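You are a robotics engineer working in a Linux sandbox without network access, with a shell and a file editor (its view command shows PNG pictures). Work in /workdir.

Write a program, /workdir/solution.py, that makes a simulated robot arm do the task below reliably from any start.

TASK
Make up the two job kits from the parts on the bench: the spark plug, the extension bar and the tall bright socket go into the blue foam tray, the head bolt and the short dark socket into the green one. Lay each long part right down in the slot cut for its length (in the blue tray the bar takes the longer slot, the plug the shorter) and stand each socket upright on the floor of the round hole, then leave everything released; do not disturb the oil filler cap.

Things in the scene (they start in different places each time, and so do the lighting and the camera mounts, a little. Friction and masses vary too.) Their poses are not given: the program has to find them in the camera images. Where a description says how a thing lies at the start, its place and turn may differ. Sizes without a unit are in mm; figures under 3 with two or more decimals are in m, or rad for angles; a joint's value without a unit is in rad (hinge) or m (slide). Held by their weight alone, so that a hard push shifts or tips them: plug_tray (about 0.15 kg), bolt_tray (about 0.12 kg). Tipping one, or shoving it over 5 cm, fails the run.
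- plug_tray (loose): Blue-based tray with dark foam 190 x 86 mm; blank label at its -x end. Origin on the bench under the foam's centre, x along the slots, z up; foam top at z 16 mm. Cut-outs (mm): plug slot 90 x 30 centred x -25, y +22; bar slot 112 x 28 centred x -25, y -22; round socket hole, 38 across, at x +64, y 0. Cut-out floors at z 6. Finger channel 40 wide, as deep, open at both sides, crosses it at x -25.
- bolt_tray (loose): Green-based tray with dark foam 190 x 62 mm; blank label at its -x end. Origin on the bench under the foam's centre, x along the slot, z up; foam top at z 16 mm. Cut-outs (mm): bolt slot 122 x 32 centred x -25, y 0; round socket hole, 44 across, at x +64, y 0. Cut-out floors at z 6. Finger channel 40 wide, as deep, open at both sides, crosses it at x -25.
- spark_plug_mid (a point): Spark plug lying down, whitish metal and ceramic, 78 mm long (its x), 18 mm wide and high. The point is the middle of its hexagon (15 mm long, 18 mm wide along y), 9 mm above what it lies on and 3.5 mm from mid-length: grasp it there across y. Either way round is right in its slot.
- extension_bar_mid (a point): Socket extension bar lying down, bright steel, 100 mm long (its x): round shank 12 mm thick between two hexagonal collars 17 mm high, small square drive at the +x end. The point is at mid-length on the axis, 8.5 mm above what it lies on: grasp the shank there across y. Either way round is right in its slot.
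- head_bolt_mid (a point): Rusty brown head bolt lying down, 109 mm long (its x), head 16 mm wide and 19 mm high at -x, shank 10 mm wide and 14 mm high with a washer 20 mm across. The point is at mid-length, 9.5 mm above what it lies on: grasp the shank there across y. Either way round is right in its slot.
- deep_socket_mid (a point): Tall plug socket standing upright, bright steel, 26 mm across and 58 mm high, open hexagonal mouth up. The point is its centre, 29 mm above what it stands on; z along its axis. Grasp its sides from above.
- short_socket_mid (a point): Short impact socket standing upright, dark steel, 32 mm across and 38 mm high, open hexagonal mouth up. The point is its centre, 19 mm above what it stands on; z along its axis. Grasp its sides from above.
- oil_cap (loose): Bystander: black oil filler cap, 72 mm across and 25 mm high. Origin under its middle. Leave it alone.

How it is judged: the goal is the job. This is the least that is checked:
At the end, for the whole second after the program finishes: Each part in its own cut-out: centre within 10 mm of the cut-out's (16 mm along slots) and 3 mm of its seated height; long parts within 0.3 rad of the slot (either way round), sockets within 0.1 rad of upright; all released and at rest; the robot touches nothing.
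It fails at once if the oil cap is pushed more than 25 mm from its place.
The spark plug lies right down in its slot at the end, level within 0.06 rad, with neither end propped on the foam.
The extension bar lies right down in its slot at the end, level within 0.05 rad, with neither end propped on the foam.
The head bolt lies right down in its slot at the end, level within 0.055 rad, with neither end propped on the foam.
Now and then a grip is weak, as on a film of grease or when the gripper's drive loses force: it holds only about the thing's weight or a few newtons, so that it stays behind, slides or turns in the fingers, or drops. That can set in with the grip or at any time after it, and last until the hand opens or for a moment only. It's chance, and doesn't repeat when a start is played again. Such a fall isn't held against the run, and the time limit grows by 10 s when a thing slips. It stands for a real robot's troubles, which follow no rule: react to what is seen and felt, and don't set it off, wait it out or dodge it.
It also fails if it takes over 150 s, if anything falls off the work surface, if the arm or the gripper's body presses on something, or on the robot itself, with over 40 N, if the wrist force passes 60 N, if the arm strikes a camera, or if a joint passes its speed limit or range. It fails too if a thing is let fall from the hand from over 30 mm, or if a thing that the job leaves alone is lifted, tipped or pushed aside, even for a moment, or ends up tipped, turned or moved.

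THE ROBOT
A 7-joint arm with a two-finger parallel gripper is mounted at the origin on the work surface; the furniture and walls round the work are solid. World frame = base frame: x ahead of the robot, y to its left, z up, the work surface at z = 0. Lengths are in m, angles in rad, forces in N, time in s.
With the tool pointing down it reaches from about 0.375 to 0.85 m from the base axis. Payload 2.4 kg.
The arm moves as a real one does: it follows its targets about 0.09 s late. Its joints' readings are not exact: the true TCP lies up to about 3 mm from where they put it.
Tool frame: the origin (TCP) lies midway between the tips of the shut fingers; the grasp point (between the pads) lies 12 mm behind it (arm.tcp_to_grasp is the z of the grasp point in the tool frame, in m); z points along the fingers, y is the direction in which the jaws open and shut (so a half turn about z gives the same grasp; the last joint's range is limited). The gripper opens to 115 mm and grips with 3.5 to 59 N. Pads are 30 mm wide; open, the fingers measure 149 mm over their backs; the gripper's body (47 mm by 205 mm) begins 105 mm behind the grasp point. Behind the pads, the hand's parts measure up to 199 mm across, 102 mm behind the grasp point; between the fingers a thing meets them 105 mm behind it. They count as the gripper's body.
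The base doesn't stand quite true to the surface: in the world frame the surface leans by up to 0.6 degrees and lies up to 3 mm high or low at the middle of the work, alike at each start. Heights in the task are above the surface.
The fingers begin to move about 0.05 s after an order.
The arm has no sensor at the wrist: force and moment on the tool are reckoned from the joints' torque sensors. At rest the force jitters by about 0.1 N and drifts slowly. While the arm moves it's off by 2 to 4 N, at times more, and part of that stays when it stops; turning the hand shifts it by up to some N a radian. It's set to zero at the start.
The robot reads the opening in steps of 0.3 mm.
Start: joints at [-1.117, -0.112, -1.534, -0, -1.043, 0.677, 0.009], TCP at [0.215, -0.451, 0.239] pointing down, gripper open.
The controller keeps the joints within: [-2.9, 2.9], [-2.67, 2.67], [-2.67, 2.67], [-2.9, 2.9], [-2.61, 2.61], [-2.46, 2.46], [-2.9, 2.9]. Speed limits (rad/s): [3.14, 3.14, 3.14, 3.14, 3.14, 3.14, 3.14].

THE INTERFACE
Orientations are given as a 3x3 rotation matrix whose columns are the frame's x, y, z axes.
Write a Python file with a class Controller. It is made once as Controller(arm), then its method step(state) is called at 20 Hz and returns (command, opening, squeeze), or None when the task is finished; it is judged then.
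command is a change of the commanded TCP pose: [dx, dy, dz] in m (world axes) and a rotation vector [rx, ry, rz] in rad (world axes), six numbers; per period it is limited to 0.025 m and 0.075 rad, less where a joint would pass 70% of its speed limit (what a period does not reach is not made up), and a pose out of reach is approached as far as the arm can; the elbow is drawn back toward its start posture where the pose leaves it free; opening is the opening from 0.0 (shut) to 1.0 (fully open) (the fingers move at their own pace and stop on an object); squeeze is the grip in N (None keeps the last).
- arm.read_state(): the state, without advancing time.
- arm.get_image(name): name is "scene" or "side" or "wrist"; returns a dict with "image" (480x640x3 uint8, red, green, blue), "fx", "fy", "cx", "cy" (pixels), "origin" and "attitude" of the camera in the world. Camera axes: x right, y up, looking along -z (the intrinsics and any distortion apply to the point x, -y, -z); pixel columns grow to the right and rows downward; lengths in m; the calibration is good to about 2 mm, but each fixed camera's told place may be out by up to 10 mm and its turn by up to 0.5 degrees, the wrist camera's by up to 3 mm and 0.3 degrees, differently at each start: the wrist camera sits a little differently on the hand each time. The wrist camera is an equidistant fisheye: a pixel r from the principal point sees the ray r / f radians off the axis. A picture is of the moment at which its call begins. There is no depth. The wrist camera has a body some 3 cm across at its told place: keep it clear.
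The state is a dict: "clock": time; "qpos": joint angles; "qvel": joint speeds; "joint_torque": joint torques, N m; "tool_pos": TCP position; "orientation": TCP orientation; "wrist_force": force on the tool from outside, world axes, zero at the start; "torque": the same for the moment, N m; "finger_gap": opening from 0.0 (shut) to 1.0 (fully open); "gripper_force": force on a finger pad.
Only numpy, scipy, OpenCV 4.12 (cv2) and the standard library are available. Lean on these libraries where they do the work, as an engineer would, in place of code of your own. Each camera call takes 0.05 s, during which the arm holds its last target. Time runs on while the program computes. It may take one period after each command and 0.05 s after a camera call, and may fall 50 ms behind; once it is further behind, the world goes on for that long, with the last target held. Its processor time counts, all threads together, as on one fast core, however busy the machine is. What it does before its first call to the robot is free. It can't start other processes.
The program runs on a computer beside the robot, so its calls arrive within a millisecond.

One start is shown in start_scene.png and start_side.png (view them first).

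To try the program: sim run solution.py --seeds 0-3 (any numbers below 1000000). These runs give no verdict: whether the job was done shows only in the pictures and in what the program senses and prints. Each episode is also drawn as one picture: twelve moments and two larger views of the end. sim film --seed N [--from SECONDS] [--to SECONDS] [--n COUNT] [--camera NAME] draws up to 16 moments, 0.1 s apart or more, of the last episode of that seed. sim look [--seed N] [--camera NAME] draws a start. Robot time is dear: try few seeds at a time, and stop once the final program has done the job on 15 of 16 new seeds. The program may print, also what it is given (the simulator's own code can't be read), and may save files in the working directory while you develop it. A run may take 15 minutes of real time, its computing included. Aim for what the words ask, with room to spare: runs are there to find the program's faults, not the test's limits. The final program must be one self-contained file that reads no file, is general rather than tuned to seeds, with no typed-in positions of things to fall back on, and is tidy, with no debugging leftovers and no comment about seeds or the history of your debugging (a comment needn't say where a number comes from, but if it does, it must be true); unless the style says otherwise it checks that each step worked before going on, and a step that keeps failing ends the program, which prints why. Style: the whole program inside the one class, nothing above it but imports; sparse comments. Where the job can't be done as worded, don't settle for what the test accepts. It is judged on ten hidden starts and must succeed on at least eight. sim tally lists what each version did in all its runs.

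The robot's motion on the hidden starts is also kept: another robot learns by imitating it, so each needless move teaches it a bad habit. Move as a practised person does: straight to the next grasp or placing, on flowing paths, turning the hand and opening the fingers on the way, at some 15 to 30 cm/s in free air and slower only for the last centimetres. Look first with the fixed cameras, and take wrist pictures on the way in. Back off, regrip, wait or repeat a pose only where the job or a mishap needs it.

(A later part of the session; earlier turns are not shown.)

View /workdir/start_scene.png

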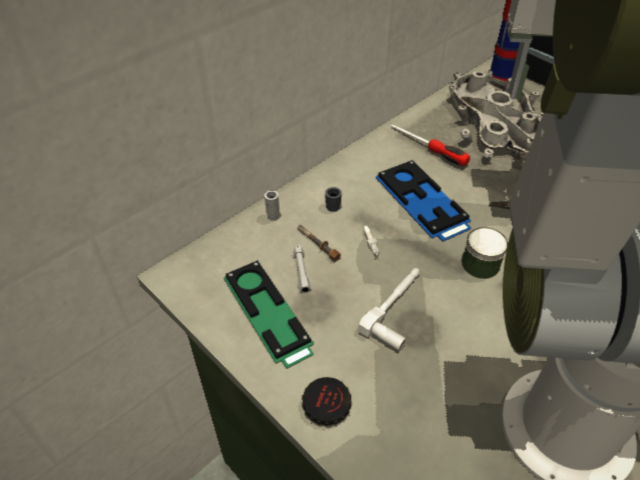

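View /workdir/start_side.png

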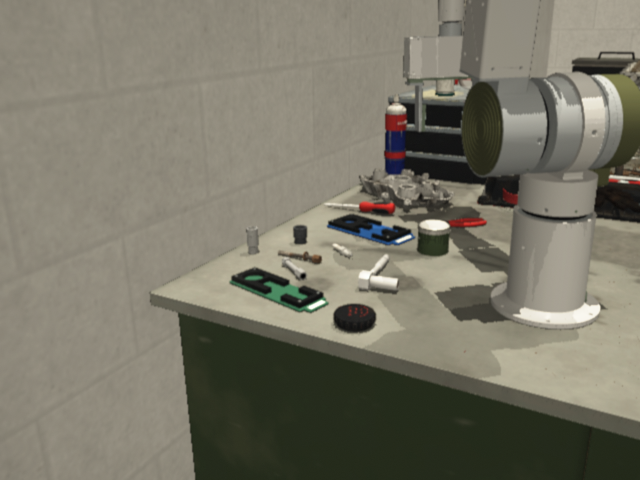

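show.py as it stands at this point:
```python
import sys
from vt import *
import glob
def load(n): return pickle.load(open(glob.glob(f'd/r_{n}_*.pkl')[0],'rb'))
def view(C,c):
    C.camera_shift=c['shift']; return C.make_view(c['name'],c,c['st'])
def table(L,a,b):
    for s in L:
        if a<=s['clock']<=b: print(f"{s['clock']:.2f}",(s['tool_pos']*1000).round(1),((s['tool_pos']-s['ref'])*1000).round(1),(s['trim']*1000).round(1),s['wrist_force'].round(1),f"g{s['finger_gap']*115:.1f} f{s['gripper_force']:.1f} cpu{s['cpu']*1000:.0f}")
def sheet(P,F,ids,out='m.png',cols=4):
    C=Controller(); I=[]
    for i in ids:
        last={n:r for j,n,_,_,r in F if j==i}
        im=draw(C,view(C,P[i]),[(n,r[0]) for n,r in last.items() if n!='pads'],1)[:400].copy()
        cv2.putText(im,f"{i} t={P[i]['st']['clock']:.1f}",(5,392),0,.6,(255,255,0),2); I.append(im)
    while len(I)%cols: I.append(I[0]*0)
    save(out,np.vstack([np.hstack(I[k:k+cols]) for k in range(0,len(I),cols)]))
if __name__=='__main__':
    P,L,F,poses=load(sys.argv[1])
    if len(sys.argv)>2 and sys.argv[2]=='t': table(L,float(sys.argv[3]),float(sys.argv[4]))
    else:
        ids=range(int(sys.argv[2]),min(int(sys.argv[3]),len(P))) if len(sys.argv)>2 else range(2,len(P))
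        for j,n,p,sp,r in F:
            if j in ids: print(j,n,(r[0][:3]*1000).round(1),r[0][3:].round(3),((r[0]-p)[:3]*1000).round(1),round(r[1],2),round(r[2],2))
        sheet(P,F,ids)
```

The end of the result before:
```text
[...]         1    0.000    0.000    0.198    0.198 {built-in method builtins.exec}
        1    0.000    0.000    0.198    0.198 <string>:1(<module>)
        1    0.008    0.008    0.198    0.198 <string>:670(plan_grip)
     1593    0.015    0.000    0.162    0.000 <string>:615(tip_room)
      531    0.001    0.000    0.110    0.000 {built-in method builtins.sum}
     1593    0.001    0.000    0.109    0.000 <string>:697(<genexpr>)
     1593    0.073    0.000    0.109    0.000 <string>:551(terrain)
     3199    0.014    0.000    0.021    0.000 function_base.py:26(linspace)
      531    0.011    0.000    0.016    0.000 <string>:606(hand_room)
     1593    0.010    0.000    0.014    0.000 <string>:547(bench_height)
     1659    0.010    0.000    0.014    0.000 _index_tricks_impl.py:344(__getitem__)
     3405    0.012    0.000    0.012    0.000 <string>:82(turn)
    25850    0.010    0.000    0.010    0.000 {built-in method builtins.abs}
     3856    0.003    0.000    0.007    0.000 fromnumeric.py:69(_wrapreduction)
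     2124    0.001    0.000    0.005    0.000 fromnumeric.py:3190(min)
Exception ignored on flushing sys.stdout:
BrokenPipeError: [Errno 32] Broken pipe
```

```bash
cd /workdir && sim run dev.py --seeds 18-20
```

```text
seed 18: ran (74.47 s, 7.22 s of it while the program computed)
  peaks (forces smoothed over 0.04 s; joint_speed as a share of its limit): {'wrist_N': 43.79, 'joint_speed': 0.7}
  printed:
    The grip on the head bolt gave way before the lift.
    The grip on the head bolt weakened.
    The head bolt slipped from the fingers.
    The grip on the extension bar weakened.
    The extension bar slipped from the fingers.
    The grip on the tall socket weakened.
    The tall socket did not go down into its cut-out.
    The short socket slipped from the fingers.
    The tall socket had to be moved into the open.
    The tall socket did not go down into its cut-out.
    The tall socket could not be reached.
    The tall socket had to be moved into the open.
    The tall socket did not go down into its cut-out.
    Stopping: the tall socket failed 6 times.
    3.4 head bolt weak err [ 142.5 -188.5   -4.7] lean 0.00
    4.4 INJECT head bolt
    4.5 head bolt weak err [ 111.1 -171.1   28.5] lean 0.00
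    4.9 FIND head bolt from [ 0.456 -0.076  0.043 -0.787  0.   ]
    6.7 found [ 0.456 -0.107  0.01   5.434  0.   ]
    10.3 INJECT extension bar
    10.4 extension bar weak err [-32.9  81.8  30.2] lean 0.00
    10.8 FIND extension bar from [ 0.405 -0.257  0.041 -0.548  0.   ]
    12.7 found [ 0.421 -0.21   0.009  5.831  0.   ]
    16.1 INJECT tall socket
    16.2 tall socket weak err [-14.3  39.4  29.1] lean 0.00
    16.6 GRIP moved [-3.7 -0.   6.9] -0.11
    17.8 tall socket touched err [ 1.9 -0.5 19.8] lean 0.11
    18.2 tall socket None err [ 0.7 -0.1 -1. ] lean 0.11
    18.4 GRIP moved [11.6  0.  19.3] -0.11
    20.2 tall socket None err [ 0.5 -0.3 -0.3] lean 0.21 | seated False [-6.  -5.1] sc 0.47
    20.4 FIND tall socket from [ 0.473 -0.339  0.035  0.     1.571]
    22.4 found [ 0.434 -0.324  0.026  2.749 -0.256]
    26.5 INJECT short socket
    26.7 GRIP moved [10.1  0.  26.6] -0.02
    27.1 short socket lost err [ 0.1 -0.8  3.1] lean 0.27
    27.1 FIND short socket from [0.565 0.037 0.028 0.    1.571]
    29.1 found [0.561 0.035 0.028 0.    1.571]
    29.1 PLAN tall socket cost=2.564 yaw=-0.393 lean=0.65 width=0.026 gap=0.05 room=0.05 direct=0.0 offset=[-0.     0.     0.003]
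    35.1 tall socket touched err [13.9 -3.7  1.5] lean 0.39
    35.3 FIND tall socket from [ 0.487 -0.194  0.015  1.437  0.   ]
    37.9 found [ 0.483 -0.192  0.014  1.448  0.   ]
    45.9 GRIP moved [-2.6  0.  -2.1] 0.00
    46.2 tall socket touched err [-12.    4.6  14. ] lean -0.81
    46.6 tall socket None err [-11.4   6.4  -5.5] lean -0.81
    47.3 tall socket touched err [-13.7   8.5  14. ] lean -0.81 | seated False [  4.7 -21. ] sc 0.25
    47.5 FIND tall socket from [ 0.472 -0.36   0.035  0.     1.571]
    50.8 found [ 0.472 -0.356  0.046  0.     1.571]
    52.7 None touched err [ 0.8 -6.5 34.5] lean 0.00
    52.7 FIND tall socket from [ 0.472 -0.356  0.046  0.     1.571]
    54.5 found [ 0.457 -0.379  0.025  0.782  0.266]
    54.5 PLAN tall socket cost=3.24 yaw=0.782 lean=0.0 width=0.026 gap=0.05 room=0.098 direct=0.0 offset=[ 0.004 -0.    -0.006]
    57.1 None touched err [-14.2  -2.8  -1.6] lean 0.00
    59.5 tall socket touched err [-13.2   2.8  -1.9] lean -0.26
    59.6 FIND tall socket from [ 0.488 -0.194  0.011  1.3    0.   ]
    62.1 found [ 0.453 -0.18   0.015  1.373  0.   ]
    66.1 None touched err [13.2 -6.5 -3.7] lean 0.75
    71.6 tall socket touched err [-15.3   6.9  10.5] lean -0.81
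    72.1 tall socket None err [-12.2   7.   -5.6] lean -0.81
    72.9 tall socket touched err [-13.8   7.8  10.5] lean -0.81
    r_33_3546.pkl shift [-1.4  1.1  2.3] z [0.9, 3.1] weak [3.4] 23
seed 19: ran (51.71 s, 2.71 s of it while the program computed)
  peaks (forces smoothed over 0.04 s; joint_speed as a share of its limit): {'wrist_N': 13.08, 'joint_speed': 0.45}
  printed:
    The grip on the extension bar weakened.
    The extension bar slipped from the fingers.
    The head bolt did not go down into its cut-out.
    The grip on the tall socket weakened.
    The tall socket slipped from the fingers.
    The grip on the short socket weakened.
    The short socket slipped from the fingers.
    The tall socket had to be moved into the open.
    Both kits are made up.
    4.5 INJECT spark plug
    4.9 spark plug touched err [1.  0.2 4.9] lean 0.00 | seated True [ 2.2 -0.4] sc 0.67
    8.9 INJECT extension bar
    9.1 extension bar weak err [-18.8  36.2  51.8] lean 0.00
    9.4 FIND extension bar from [ 0.383 -0.353  0.062 -0.663  0.   ]
    11.4 found [ 0.377 -0.358  0.014  5.6    0.   ] | seated True [ 2.8 -0.2] sc 0.77
    15.3 INJECT head bolt
    15.6 head bolt touched err [-0.5  2.2  9.6] lean 0.00 | seated False [3.3 6.9] sc 0.58
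    15.9 FIND head bolt from [ 0.528  0.064  0.017 -0.514  0.   ]
    17.7 found [0.527 0.062 0.017 5.84  0.   ] | seated False [3.4 5.2] sc 0.47
    20.1 GRIP moved [ 3.2  0.  -0.8] -0.00
    20.8 head bolt touched err [1.6 0.7 1.6] lean 0.25 | seated True [-0.   0.8] sc 0.57
    24.4 INJECT tall socket
    24.4 tall socket weak err [ 15.4 198.4  55.5] lean 0.05
    25.0 tall socket lost err [  9.9 154.3  52.7] lean 0.05
    25.0 FIND tall socket from [ 0.517 -0.249  0.086  0.     1.571]
    27.7 found [ 0.514 -0.285  0.013  4.495  0.   ] | seated True [ 4.  -0.3] sc 0.88
    30.1 INJECT short socket
    30.2 short socket weak err [ -64.6 -126.4   33.7] lean 0.05
    30.8 short socket lost err [-43.6 -85.4  30.9] lean 0.05
    30.8 FIND short socket from [ 0.548 -0.066  0.055  0.     1.571]
    32.7 found [ 0.531 -0.092  0.02   0.     1.571] | seated True [-0.2 -0.8] sc 0.36
    36.4 short socket touched err [ 1.1 -1.   1.6] lean 0.05 | seated True [ 1.4 -0.2] sc 0.62
    36.5 PLAN tall socket cost=4.15 yaw=-0.217 lean=0.05 width=0.058 gap=0.082 room=0.043 direct=0.0 offset=[ 0.    -0.    -0.008]
    40.9 tall socket touched err [ 1.2 -1.   1.7] lean 0.05
    41.0 FIND tall socket from [ 0.493 -0.247  0.014 -1.841  0.   ]
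    42.8 found [ 0.493 -0.247  0.013  4.439  0.   ] | seated True [3.9 0.1] sc 0.86
    49.3 tall socket touched err [-1.  -0.5  1.9] lean -0.82 | seated True [ 3.5 -4.3] sc 0.55
    r_31_3549.pkl shift [-0.2 -1.   0.6] z [-0.2, 2.0] weak [3.6] 39
seed 20: ran (77.06 s, 5.31 s of it while the program computed)
  peaks (forces smoothed over 0.04 s; joint_speed as a share of its limit): {'wrist_N': 24.08, 'joint_speed': 0.45}
  printed:
    The grip on the head bolt weakened.
    The head bolt slipped from the fingers.
    The spark plug slipped from the fingers.
    The extension bar slipped from the fingers.
    The grip on the short socket weakened.
    The short socket slipped from the fingers.
    The grip on the tall socket weakened.
    The tall socket slipped from the fingers.
    The tall socket did not go down into its cut-out.
    The head bolt was not gripped.
    The grip on the head bolt gave way before the lift.
    The head bolt slipped from the fingers.
    The head bolt had to be moved into the open.
    Both kits are made up.
    4.3 INJECT head bolt
    4.4 head bolt weak err [  7.7 -61.3  29.7] lean 0.00
    4.8 FIND head bolt from [ 0.479  0.061  0.042 -0.392  0.   ]
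    6.7 found [0.468 0.026 0.011 6.048 0.   ]
    10.2 INJECT spark plug
    10.6 spark plug lost err [-1.3  0.4 27.8] lean 0.00
    10.6 FIND spark plug from [ 0.365 -0.31   0.041 -0.52   0.   ]
    12.5 found [ 0.393 -0.274  0.009  5.453  0.   ]
    16.2 INJECT extension bar
    16.6 extension bar lost err [ 1.1  0.4 21.4] lean 0.00
    16.6 FIND extension bar from [ 0.345 -0.351  0.034 -0.513  0.   ]
    18.6 found [ 0.339 -0.355  0.015  5.783  0.   ]
    22.1 INJECT short socket
    22.2 short socket weak err [  22.7 -194.1   31.4] lean 0.00
    22.7 short socket lost err [  16.4 -148.2   28.8] lean 0.00
    22.7 FIND short socket from [ 0.539 -0.109  0.054  0.     1.571]
    24.6 found [ 0.537 -0.142  0.021  0.     1.571]
    28.7 short socket touched err [ 1.2 -0.2  1.2] lean 0.00 | seated True [1.4 0.1] sc 0.57
    33.2 INJECT tall socket
    33.3 tall socket weak err [34.1 65.  34.5] lean 0.35
    33.9 tall socket lost err [12.6 26.8 30. ] lean 0.35
    33.9 FIND tall socket from [ 0.451 -0.353  0.064  0.     1.571]
    36.3 found [ 0.463 -0.304  0.014  4.268  0.   ]
    36.3 PLAN spark plug cost=2.36 yaw=-0.832 lean=0.15 width=0.018 gap=0.026 room=0.04 direct=1.0 offset=[-0.001  0.    -0.001]
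    40.1 spark plug touched err [ 1.8 -1.1  3.1] lean 0.15 | seated True [ 2.1 -0.9] sc 0.68
    49.0 tall socket touched err [-0.4  0.   4.3] lean -0.82 | seated False [-2.9  7.9] sc 0.64
    49.2 FIND tall socket from [ 0.432 -0.369  0.034  0.     1.571]
    52.2 found [ 0.43  -0.377  0.036  0.     1.571] | seated True [ 1.7 -1.3] sc 0.85
    52.2 PLAN head bolt cost=22.432 yaw=-0.235 lean=0.25 width=0.01 gap=0.034 room=0.06 direct=1.0 offset=[ 0.001 -0.     0.004]
    55.9 FIND head bolt from [0.469 0.026 0.012 6.048 0.   ]
    57.4 found [0.468 0.028 0.011 6.012 0.   ] | seated True [ 1.3 -0.2] sc 0.68
    57.4 PLAN head bolt cost=7.85 yaw=1.299 lean=0.15 width=0.109 gap=0.115 room=0.02 direct=0.0 offset=[-0.011  0.    -0.003]
    60.5 head bolt weak err [84.6 20.4  2.1] lean 0.15
    61.5 head bolt lost err [86.  15.2  3.8] lean 0.15
    61.5 FIND head bolt from [ 0.474  0.028  0.013 -0.273  0.   ]
    63.7 found [0.493 0.026 0.011 5.994 0.   ] | seated True [ 1.1 -0.8] sc 0.70
    63.7 PLAN head bolt cost=5.199 yaw=1.282 lean=0.1 width=0.109 gap=0.115 room=0.021 direct=0.0 offset=[-0.011  0.    -0.004]
    68.3 head bolt touched err [-0.8 -0.7  1. ] lean 0.10
    68.4 FIND head bolt from [ 0.468 -0.057  0.01  -0.291  0.   ]
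    70.7 found [ 0.467 -0.056  0.011  5.991  0.   ] | seated True [ 1.4 -0.3] sc 0.65
    74.5 head bolt touched err [ 1.1 -0.1  2.1] lean 0.00 | seated True [-0.2 -0.9] sc 0.63
    r_32_3548.pkl shift [0.7 0.9 1.8] z [1.2, 1.4] weak [4.5] 25
seed 18 drawn, picture: /workdir/pics/film_34_18.png
seed 19 drawn, picture: /workdir/pics/film_34_19.png
seed 20 drawn, picture: /workdir/pics/film_34_20.png
3 run
```

```bash
cd /workdir && python3 show.py 33 9 33 >/dev/null; cat > t17.py <<'E'
from show import *
P,L,F,_=load(33); C=Controller()
for s in L[::3]:
    if 29<s['clock']<36: print(f"{s['clock']:.1f}",((s['tool_pos']-s['ref'])*1e3).round(0),np.round(C.hand_angles(s['orientation']),2),s['qpos'].round(2),abs(s['qvel']).max().round(2),abs(s['qvel']).argmax())
table(L,16,18.6)
E
python3 t17.py
```

View /workdir/m.png

```text
29.1 [ 0. -0. -0.] [-0.27  0.  ] [ 0.1   0.03 -1.68 -0.   -0.92  0.51  0.37] 0.0 6
29.6 [ 2.  6. -0.] [-0.27 -0.  ] [ 0.1   0.03 -1.68  0.   -0.92  0.51  0.37] 0.01 0
29.8 [ 6. 22. -1.] [-0.27  0.01] [ 0.09  0.01 -1.7  -0.   -0.92  0.5   0.36] 0.31 2
29.9 [ 9. 34. -1.] [-0.28  0.05] [ 0.05 -0.05 -1.77 -0.02 -0.93  0.45  0.34] 0.6 1
30.1 [ 9. 36.  0.] [-0.29  0.12] [-0.   -0.15 -1.86 -0.03 -0.93  0.38  0.3 ] 0.7 1
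30.2 [ 9. 36.  1.] [-0.31  0.19] [-0.07 -0.26 -1.96 -0.04 -0.94  0.31  0.24] 0.66 1
30.4 [ 9. 35.  1.] [-0.32  0.26] [-0.15 -0.35 -2.05 -0.04 -0.95  0.25  0.18] 0.62 1
30.5 [ 9. 34.  2.] [-0.33  0.33] [-0.25 -0.44 -2.13 -0.03 -0.95  0.18  0.09] 0.7 0
30.7 [ 7. 35.  1.] [-0.34  0.39] [-0.36 -0.52 -2.2   0.01 -0.95  0.12 -0.02] 0.84 6
30.8 [ 6. 36.  1.] [-0.35  0.46] [-0.5  -0.58 -2.26  0.07 -0.94  0.07 -0.17] 1.07 6
31.0 [ 6. 34.  1.] [-0.37  0.53] [-0.65 -0.62 -2.31  0.17 -0.92  0.02 -0.35] 1.31 6
31.1 [ 3. 23.  3.] [-0.38  0.59] [-0.8  -0.63 -2.35  0.29 -0.89  0.01 -0.54] 1.19 6
31.3 [ 0.  6. 21.] [-0.39  0.64] [-0.9  -0.63 -2.38  0.39 -0.86  0.   -0.68] 0.69 6
31.5 [-1.  0. 24.] [-0.39  0.65] [-0.93 -0.6  -2.41  0.45 -0.82 -0.01 -0.77] 0.39 6
31.6 [-1.  1. 13.] [-0.38  0.65] [-0.94 -0.55 -2.44  0.48 -0.78 -0.03 -0.83] 0.27 6
31.8 [ 0. -0.  6.] [-0.39  0.65] [-0.94 -0.53 -2.45  0.51 -0.75 -0.04 -0.85] 0.12 1
31.9 [ 0. -1.  2.] [-0.39  0.65] [-0.94 -0.52 -2.45  0.52 -0.74 -0.04 -0.87] 0.04 1
32.1 [ 0. -1.  0.] [-0.39  0.65] [-0.94 -0.51 -2.45  0.52 -0.74 -0.05 -0.87] 0.01 5
32.2 [ 0. -1.  0.] [-0.39  0.65] [-0.94 -0.51 -2.45  0.52 -0.74 -0.05 -0.87] 0.01 1
32.4 [ 1. -1. -2.] [-0.39  0.65] [-0.94 -0.51 -2.45  0.52 -0.74 -0.05 -0.87] 0.01 5
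32.5 [-0. -0. -9.] [-0.39  0.65] [-0.94 -0.51 -2.45  0.52 -0.75 -0.05 -0.86] 0.1 6
32.7 [ -6.  -1. -17.] [-0.4   0.64] [-0.93 -0.53 -2.45  0.49 -0.77 -0.05 -0.82] 0.66 6
32.8 [ -7. -10.  -5.] [-0.45  0.64] [-0.87 -0.56 -2.43  0.38 -0.81 -0.09 -0.64] 1.82 6
33.0 [-11. -12.  -7.] [-0.53  0.61] [-0.74 -0.56 -2.42  0.2  -0.84 -0.15 -0.33] 2.18 6
33.1 [-12. -18.  -5.] [-0.6  0.6] [-0.6  -0.56 -2.41  0.   -0.86 -0.17  0.  ] 2.2 6
33.3 [-14. -22.  -5.] [-0.69  0.59] [-0.46 -0.54 -2.4  -0.18 -0.86 -0.15  0.33] 2.2 6
33.4 [-17. -23.  -7.] [-0.8   0.56] [-0.33 -0.5  -2.38 -0.34 -0.85 -0.07  0.66] 2.13 6
33.6 [-16. -23.  -7.] [-0.93  0.54] [-0.22 -0.44 -2.34 -0.45 -0.83  0.03  0.95] 1.67 6
33.7 [-16. -23.  -7.] [-1.07  0.51] [-0.14 -0.36 -2.28 -0.5  -0.82  0.12  1.17] 1.3 6
33.9 [-16. -23.  -7.] [-1.2   0.49] [-0.09 -0.27 -2.2  -0.51 -0.82  0.2   1.35] 1.07 6
34.0 [-16. -25.  -6.] [-1.33  0.47] [-0.05 -0.18 -2.12 -0.51 -0.82  0.28  1.49] 0.92 6
34.2 [-15. -25.  -7.] [-1.46  0.45] [-0.03 -0.1  -2.04 -0.48 -0.82  0.35  1.62] 0.82 6
34.3 [-12. -21.  -7.] [-1.59  0.43] [-0.02 -0.03 -1.96 -0.46 -0.82  0.4   1.74] 0.63 6
34.5 [ -9. -16.  -7.] [-1.67  0.41] [-0.01  0.01 -1.91 -0.44 -0.82  0.44  1.81] 0.31 6
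34.6 [ -8. -14.   2.] [-1.7   0.41] [-0.01  0.03 -1.89 -0.43 -0.82  0.45  1.83] 0.09 6
34.8 [-10. -12.   8.] [-1.71  0.41] [-0.01  0.04 -1.89 -0.43 -0.82  0.44  1.85] 0.15 1
34.9 [ -8. -11.   2.] [-1.71  0.41] [-0.01  0.06 -1.9  -0.43 -0.81  0.43  1.86] 0.1 1
35.1 [ -8. -12.  -1.] [-1.7   0.41] [-0.01  0.07 -1.9  -0.44 -0.81  0.42  1.86] 0.04 3
35.2 [ -6. -12.  -2.] [-1.7   0.41] [-0.01  0.07 -1.9  -0.44 -0.81  0.42  1.86] 0.14 5
35.4 [ -5. -12.  -4.] [-1.7   0.41] [-0.01  0.07 -1.9  -0.44 -0.81  0.41  1.87] 0.04 5
35.5 [ -9. -12.  -9.] [-1.7   0.41] [-0.01  0.07 -1.9  -0.44 -0.81  0.41  1.87] 0.05 4
35.7 [-11. -13. -19.] [-1.7   0.41] [-0.01  0.07 -1.9  -0.44 -0.82  0.41  1.86] 0.07 6
35.8 [ -7. -10. -31.] [-1.68  0.4 ] [-0.01  0.04 -1.9  -0.43 -0.84  0.41  1.83] 0.44 6
36.0 [ -0.  -9. -24.] [-1.62  0.38] [-0.02 -0.04 -1.9  -0.4  -0.87  0.41  1.72] 0.99 6
16.00 [ 506.5 -250.7   48.9] [ 8.9 23.4  1.4] [0. 0. 0.] [ 2.   0.8 -0.8] g25.2 f35.0 cpu0
16.05 [ 502.9 -257.1   49.3] [ 8.  27.8  1.8] [0. 0. 0.] [-0.2  1.7 -0.3] g25.2 f35.0 cpu0
16.10 [ 500.7 -266.1   49.7] [ 8.7 29.9  2.2] [0. 0. 0.] [ 1.6  0.2 -0.3] g25.2 f35.0 cpu1
16.15 [ 497.2 -276.3   49.5] [ 7.9 30.6  1.9] [0. 0. 0.] [ 0.9 -0.1 -0.2] g25.2 f35.0 cpu0
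16.20 [ 493.4 -287.1   48.9] [ 6.6 29.6  1.4] [0. 0. 0.] [ 0.4  0.5 -0.5] g25.2 f35.0 cpu0
16.25 [ 490.4 -298.3   48.6] [ 5.2 24.8  1.1] [0. 0. 0.] [-0.4 -0.5  0.6] g27.3 f0.0 cpu0
16.30 [ 487.9 -309.4   48.8] [ 3.8 17.9  1.2] [0. 0. 0.] [-0.5 -1.7  1.7] g28.1 f0.9 cpu0
16.35 [ 485.6 -318.9   48.7] [ 2.2 11.1  1.2] [0. 0. 0.] [-1.1 -2.5 -1.1] g29.6 f0.0 cpu0
16.40 [ 484.1 -325.    48.4] [1.1 6.7 0.8] [0. 0. 0.] [-2.4 -2.8 -0.6] g30.9 f0.2 cpu0
16.45 [ 483.2 -328.4   48. ] [0.5 4.5 0.4] [0. 0. 0.] [-1.4 -1.8 -0.6] g32.3 f0.0 cpu0
16.50 [ 482.7 -330.6   47.6] [0.1 3.1 0.1] [0. 0. 0.] [-0.4 -1.3 -0.2] g33.6 f0.0 cpu0
16.55 [ 482.4 -332.    47.5] [-0.1  1.7 -0.1] [0. 0. 0.] [ 0.  -1.3 -0.9] g34.9 f0.0 cpu0
16.60 [ 482.4 -332.8   47.4] [-0.1  0.8 -0.1] [0. 0. 0.] [ 0.  -1.7 -0.3] g32.8 f0.1 cpu0
16.65 [ 482.5 -333.2   47.4] [-0.   0.4 -0.3] [0. 0. 0.] [-0.1 -1.5 -0.2] g28.6 f30.3 cpu19
16.75 [ 482.7 -333.3   47.4] [ 0.2  0.3 -1.1] [0. 0. 0.] [-0.2 -2.  -0.1] g28.3 f29.8 cpu0
16.80 [ 482.7 -333.3   47.4] [ 0.2  0.3 -2.7] [0. 0. 0.] [-0.1 -1.8 -0.3] g28.3 f29.8 cpu0
16.85 [ 482.7 -333.3   47.5] [ 0.2  0.3 -4.2] [0. 0. 0.] [ 0.1 -2.  -0.9] g28.3 f29.8 cpu0
16.90 [ 482.8 -333.2   47.8] [ 0.2  0.4 -5.8] [0. 0. 0.] [-0.  -1.8 -1.6] g28.3 f29.8 cpu0
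16.95 [ 482.9 -333.3   48.5] [ 0.4  0.4 -8.3] [0. 0. 0.] [ 0.2 -1.6 -1.7] g28.3 f29.8 cpu0
17.00 [ 483.2 -333.6   49.5] [  0.9   0.2 -11.8] [0. 0. 0.] [ 0.1 -1.5 -1.4] g28.3 f29.8 cpu0
17.05 [ 482.7 -333.5   51. ] [  0.8   0.7 -14.6] [0. 0. 0.] [ 0.6 -1.5 -1.6] g28.3 f29.8 cpu0
17.10 [ 481.6 -333.2   54. ] [  0.4   1.7 -14.1] [0. 0. 0.] [ 0.8 -1.6 -2. ] g28.3 f29.8 cpu0
17.15 [ 481.7 -333.8   59.6] [ 1.2  1.9 -9.2] [0. 0. 0.] [ 0.2  0.3 -2. ] g28.3 f29.8 cpu0
17.20 [ 483.4 -336.4   66.7] [ 3.8  0.1 -2.1] [0. 0. 0.] [-0.2 -0.6 -0.5] g28.3 f29.8 cpu0
17.25 [ 485.3 -339.1   71.7] [ 6.2 -2.   2.8] [0. 0. 0.] [ 1.3 -2.5 -1.1] g28.3 f29.8 cpu0
17.30 [ 483.7 -339.3   73.1] [ 5.  -1.7  4.9] [0. 0. 0.] [-0.3 -1.  -1.3] g28.3 f29.8 cpu0
17.35 [ 480.8 -338.3   72.6] [ 2.2 -0.7  8.1] [0. 0. 0.] [ 0.8 -0.9 -1.8] g28.3 f29.9 cpu5
17.45 [ 477.8 -337.7   71.7] [-0.8 -0.1 11.5] [0. 0. 0.] [-0.1 -1.5 -0.2] g28.3 f29.8 cpu14
17.50 [ 479.4 -338.8   70.6] [ 0.8 -1.2 15.3] [0. 0. 0.] [-0.1 -2.   0.7] g28.3 f29.9 cpu0
17.55 [ 481.  -339.8   67.7] [ 2.4 -2.2 16.7] [0. 0. 0.] [ 0.5 -1.3  1.5] g28.3 f29.8 cpu0
17.60 [ 480.8 -339.7   63.5] [ 2.2 -2.1 15.9] [0. 0. 0.] [-0.4 -1.2  1.5] g28.3 f29.9 cpu0
17.65 [ 480.7 -339.4   57.8] [ 2.1 -1.8 12.3] [0. 0. 0.] [ 1.4 -3.1  0.9] g28.3 f29.8 cpu0
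17.70 [ 479.2 -338.4   51.7] [ 0.6 -0.8  7.9] [0. 0. 0.] [ 0.7 -1.9 -0.7] g28.3 f29.8 cpu0
17.75 [ 478.  -337.5   46.9] [-0.6  0.1 -1. ] [0. 0. 0.] [-2.4 -0.7 11.2] g28.3 f30.1 cpu0
17.80 [ 480.  -339.1   46. ] [ 1.4 -1.5 -2.3] [0. 0. 0.] [ 0.5 -2.6  3.9] g28.3 f30.0 cpu2
17.85 [ 480.  -339.1   45.9] [ 1.4 -1.5 -4.4] [0. 0. 0.] [ 0.8 -2.7  4.2] g28.3 f30.0 cpu0
17.90 [ 479.9 -339.    46.1] [ 1.3 -1.4 -7.9] [0. 0. 0.] [ 0.3 -2.4  3.6] g28.3 f29.8 cpu0
17.95 [ 480.  -339.1   46. ] [  1.4  -1.5 -11.6] [0. 0. 0.] [ 1.5 -3.1  4. ] g28.3 f29.9 cpu0
18.00 [ 478.6 -338.    46.7] [ -0.   -0.4 -12.9] [0. 0. 0.] [ 2.5 -3.3 -0.4] g28.3 f29.8 cpu0
18.05 [ 475.6 -335.6   48.7] [ -3.    2.  -11.2] [0. 0. 0.] [-0.3 -1.5 -2.2] g28.3 f29.9 cpu0
18.10 [ 475.1 -335.2   52.3] [-3.5  2.4 -7.6] [0. 0. 0.] [-1.7 -1.4 -1.1] g28.3 f29.9 cpu0
18.15 [ 477.6 -337.1   56.2] [-1.   0.5 -3.7] [0. 0. 0.] [-0.1 -2.1 -0.1] g28.3 f29.9 cpu0
18.20 [ 479.3 -338.2   58.6] [ 0.7 -0.6 -1.4] [0. 0. 0.] [-0.1 -1.8 -1. ] g28.3 f29.9 cpu0
18.25 [ 479.1 -338.1   58.9] [ 0.5 -0.5 -1. ] [0. 0. 0.] [-0.8 -1.5 -1.4] g28.3 f29.9 cpu3
18.35 [ 477.8 -337.2   58.1] [-0.8  0.4 -1.9] [0. 0. 0.] [-0.4 -1.9 -1.8] g28.3 f29.9 cpu16
18.40 [ 478.2 -337.4   58.5] [-0.4  0.2 -2.4] [0. 0. 0.] [-0.1 -2.1 -0.9] g28.3 f29.9 cpu0
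18.45 [ 478.4 -337.6   58.7] [-0.2  0.  -3.7] [0. 0. 0.] [ 0.1 -2.3 -0.7] g28.3 f29.9 cpu0
18.50 [ 478.2 -337.4   58.8] [-0.4  0.2 -5.2] [0. 0. 0.] [ 0.2 -2.1 -1.5] g28.3 f29.9 cpu0
18.55 [ 477.9 -337.1   59.7] [-0.7  0.5 -6. ] [0. 0. 0.] [-0.4 -2.4 -1.7] g28.3 f29.9 cpu0
18.60 [ 478.  -337.3   61.5] [-0.6  0.3 -7.2] [0. 0. 0.] [-0.1 -2.1 -1.2] g28.3 f29.9 cpu0
```

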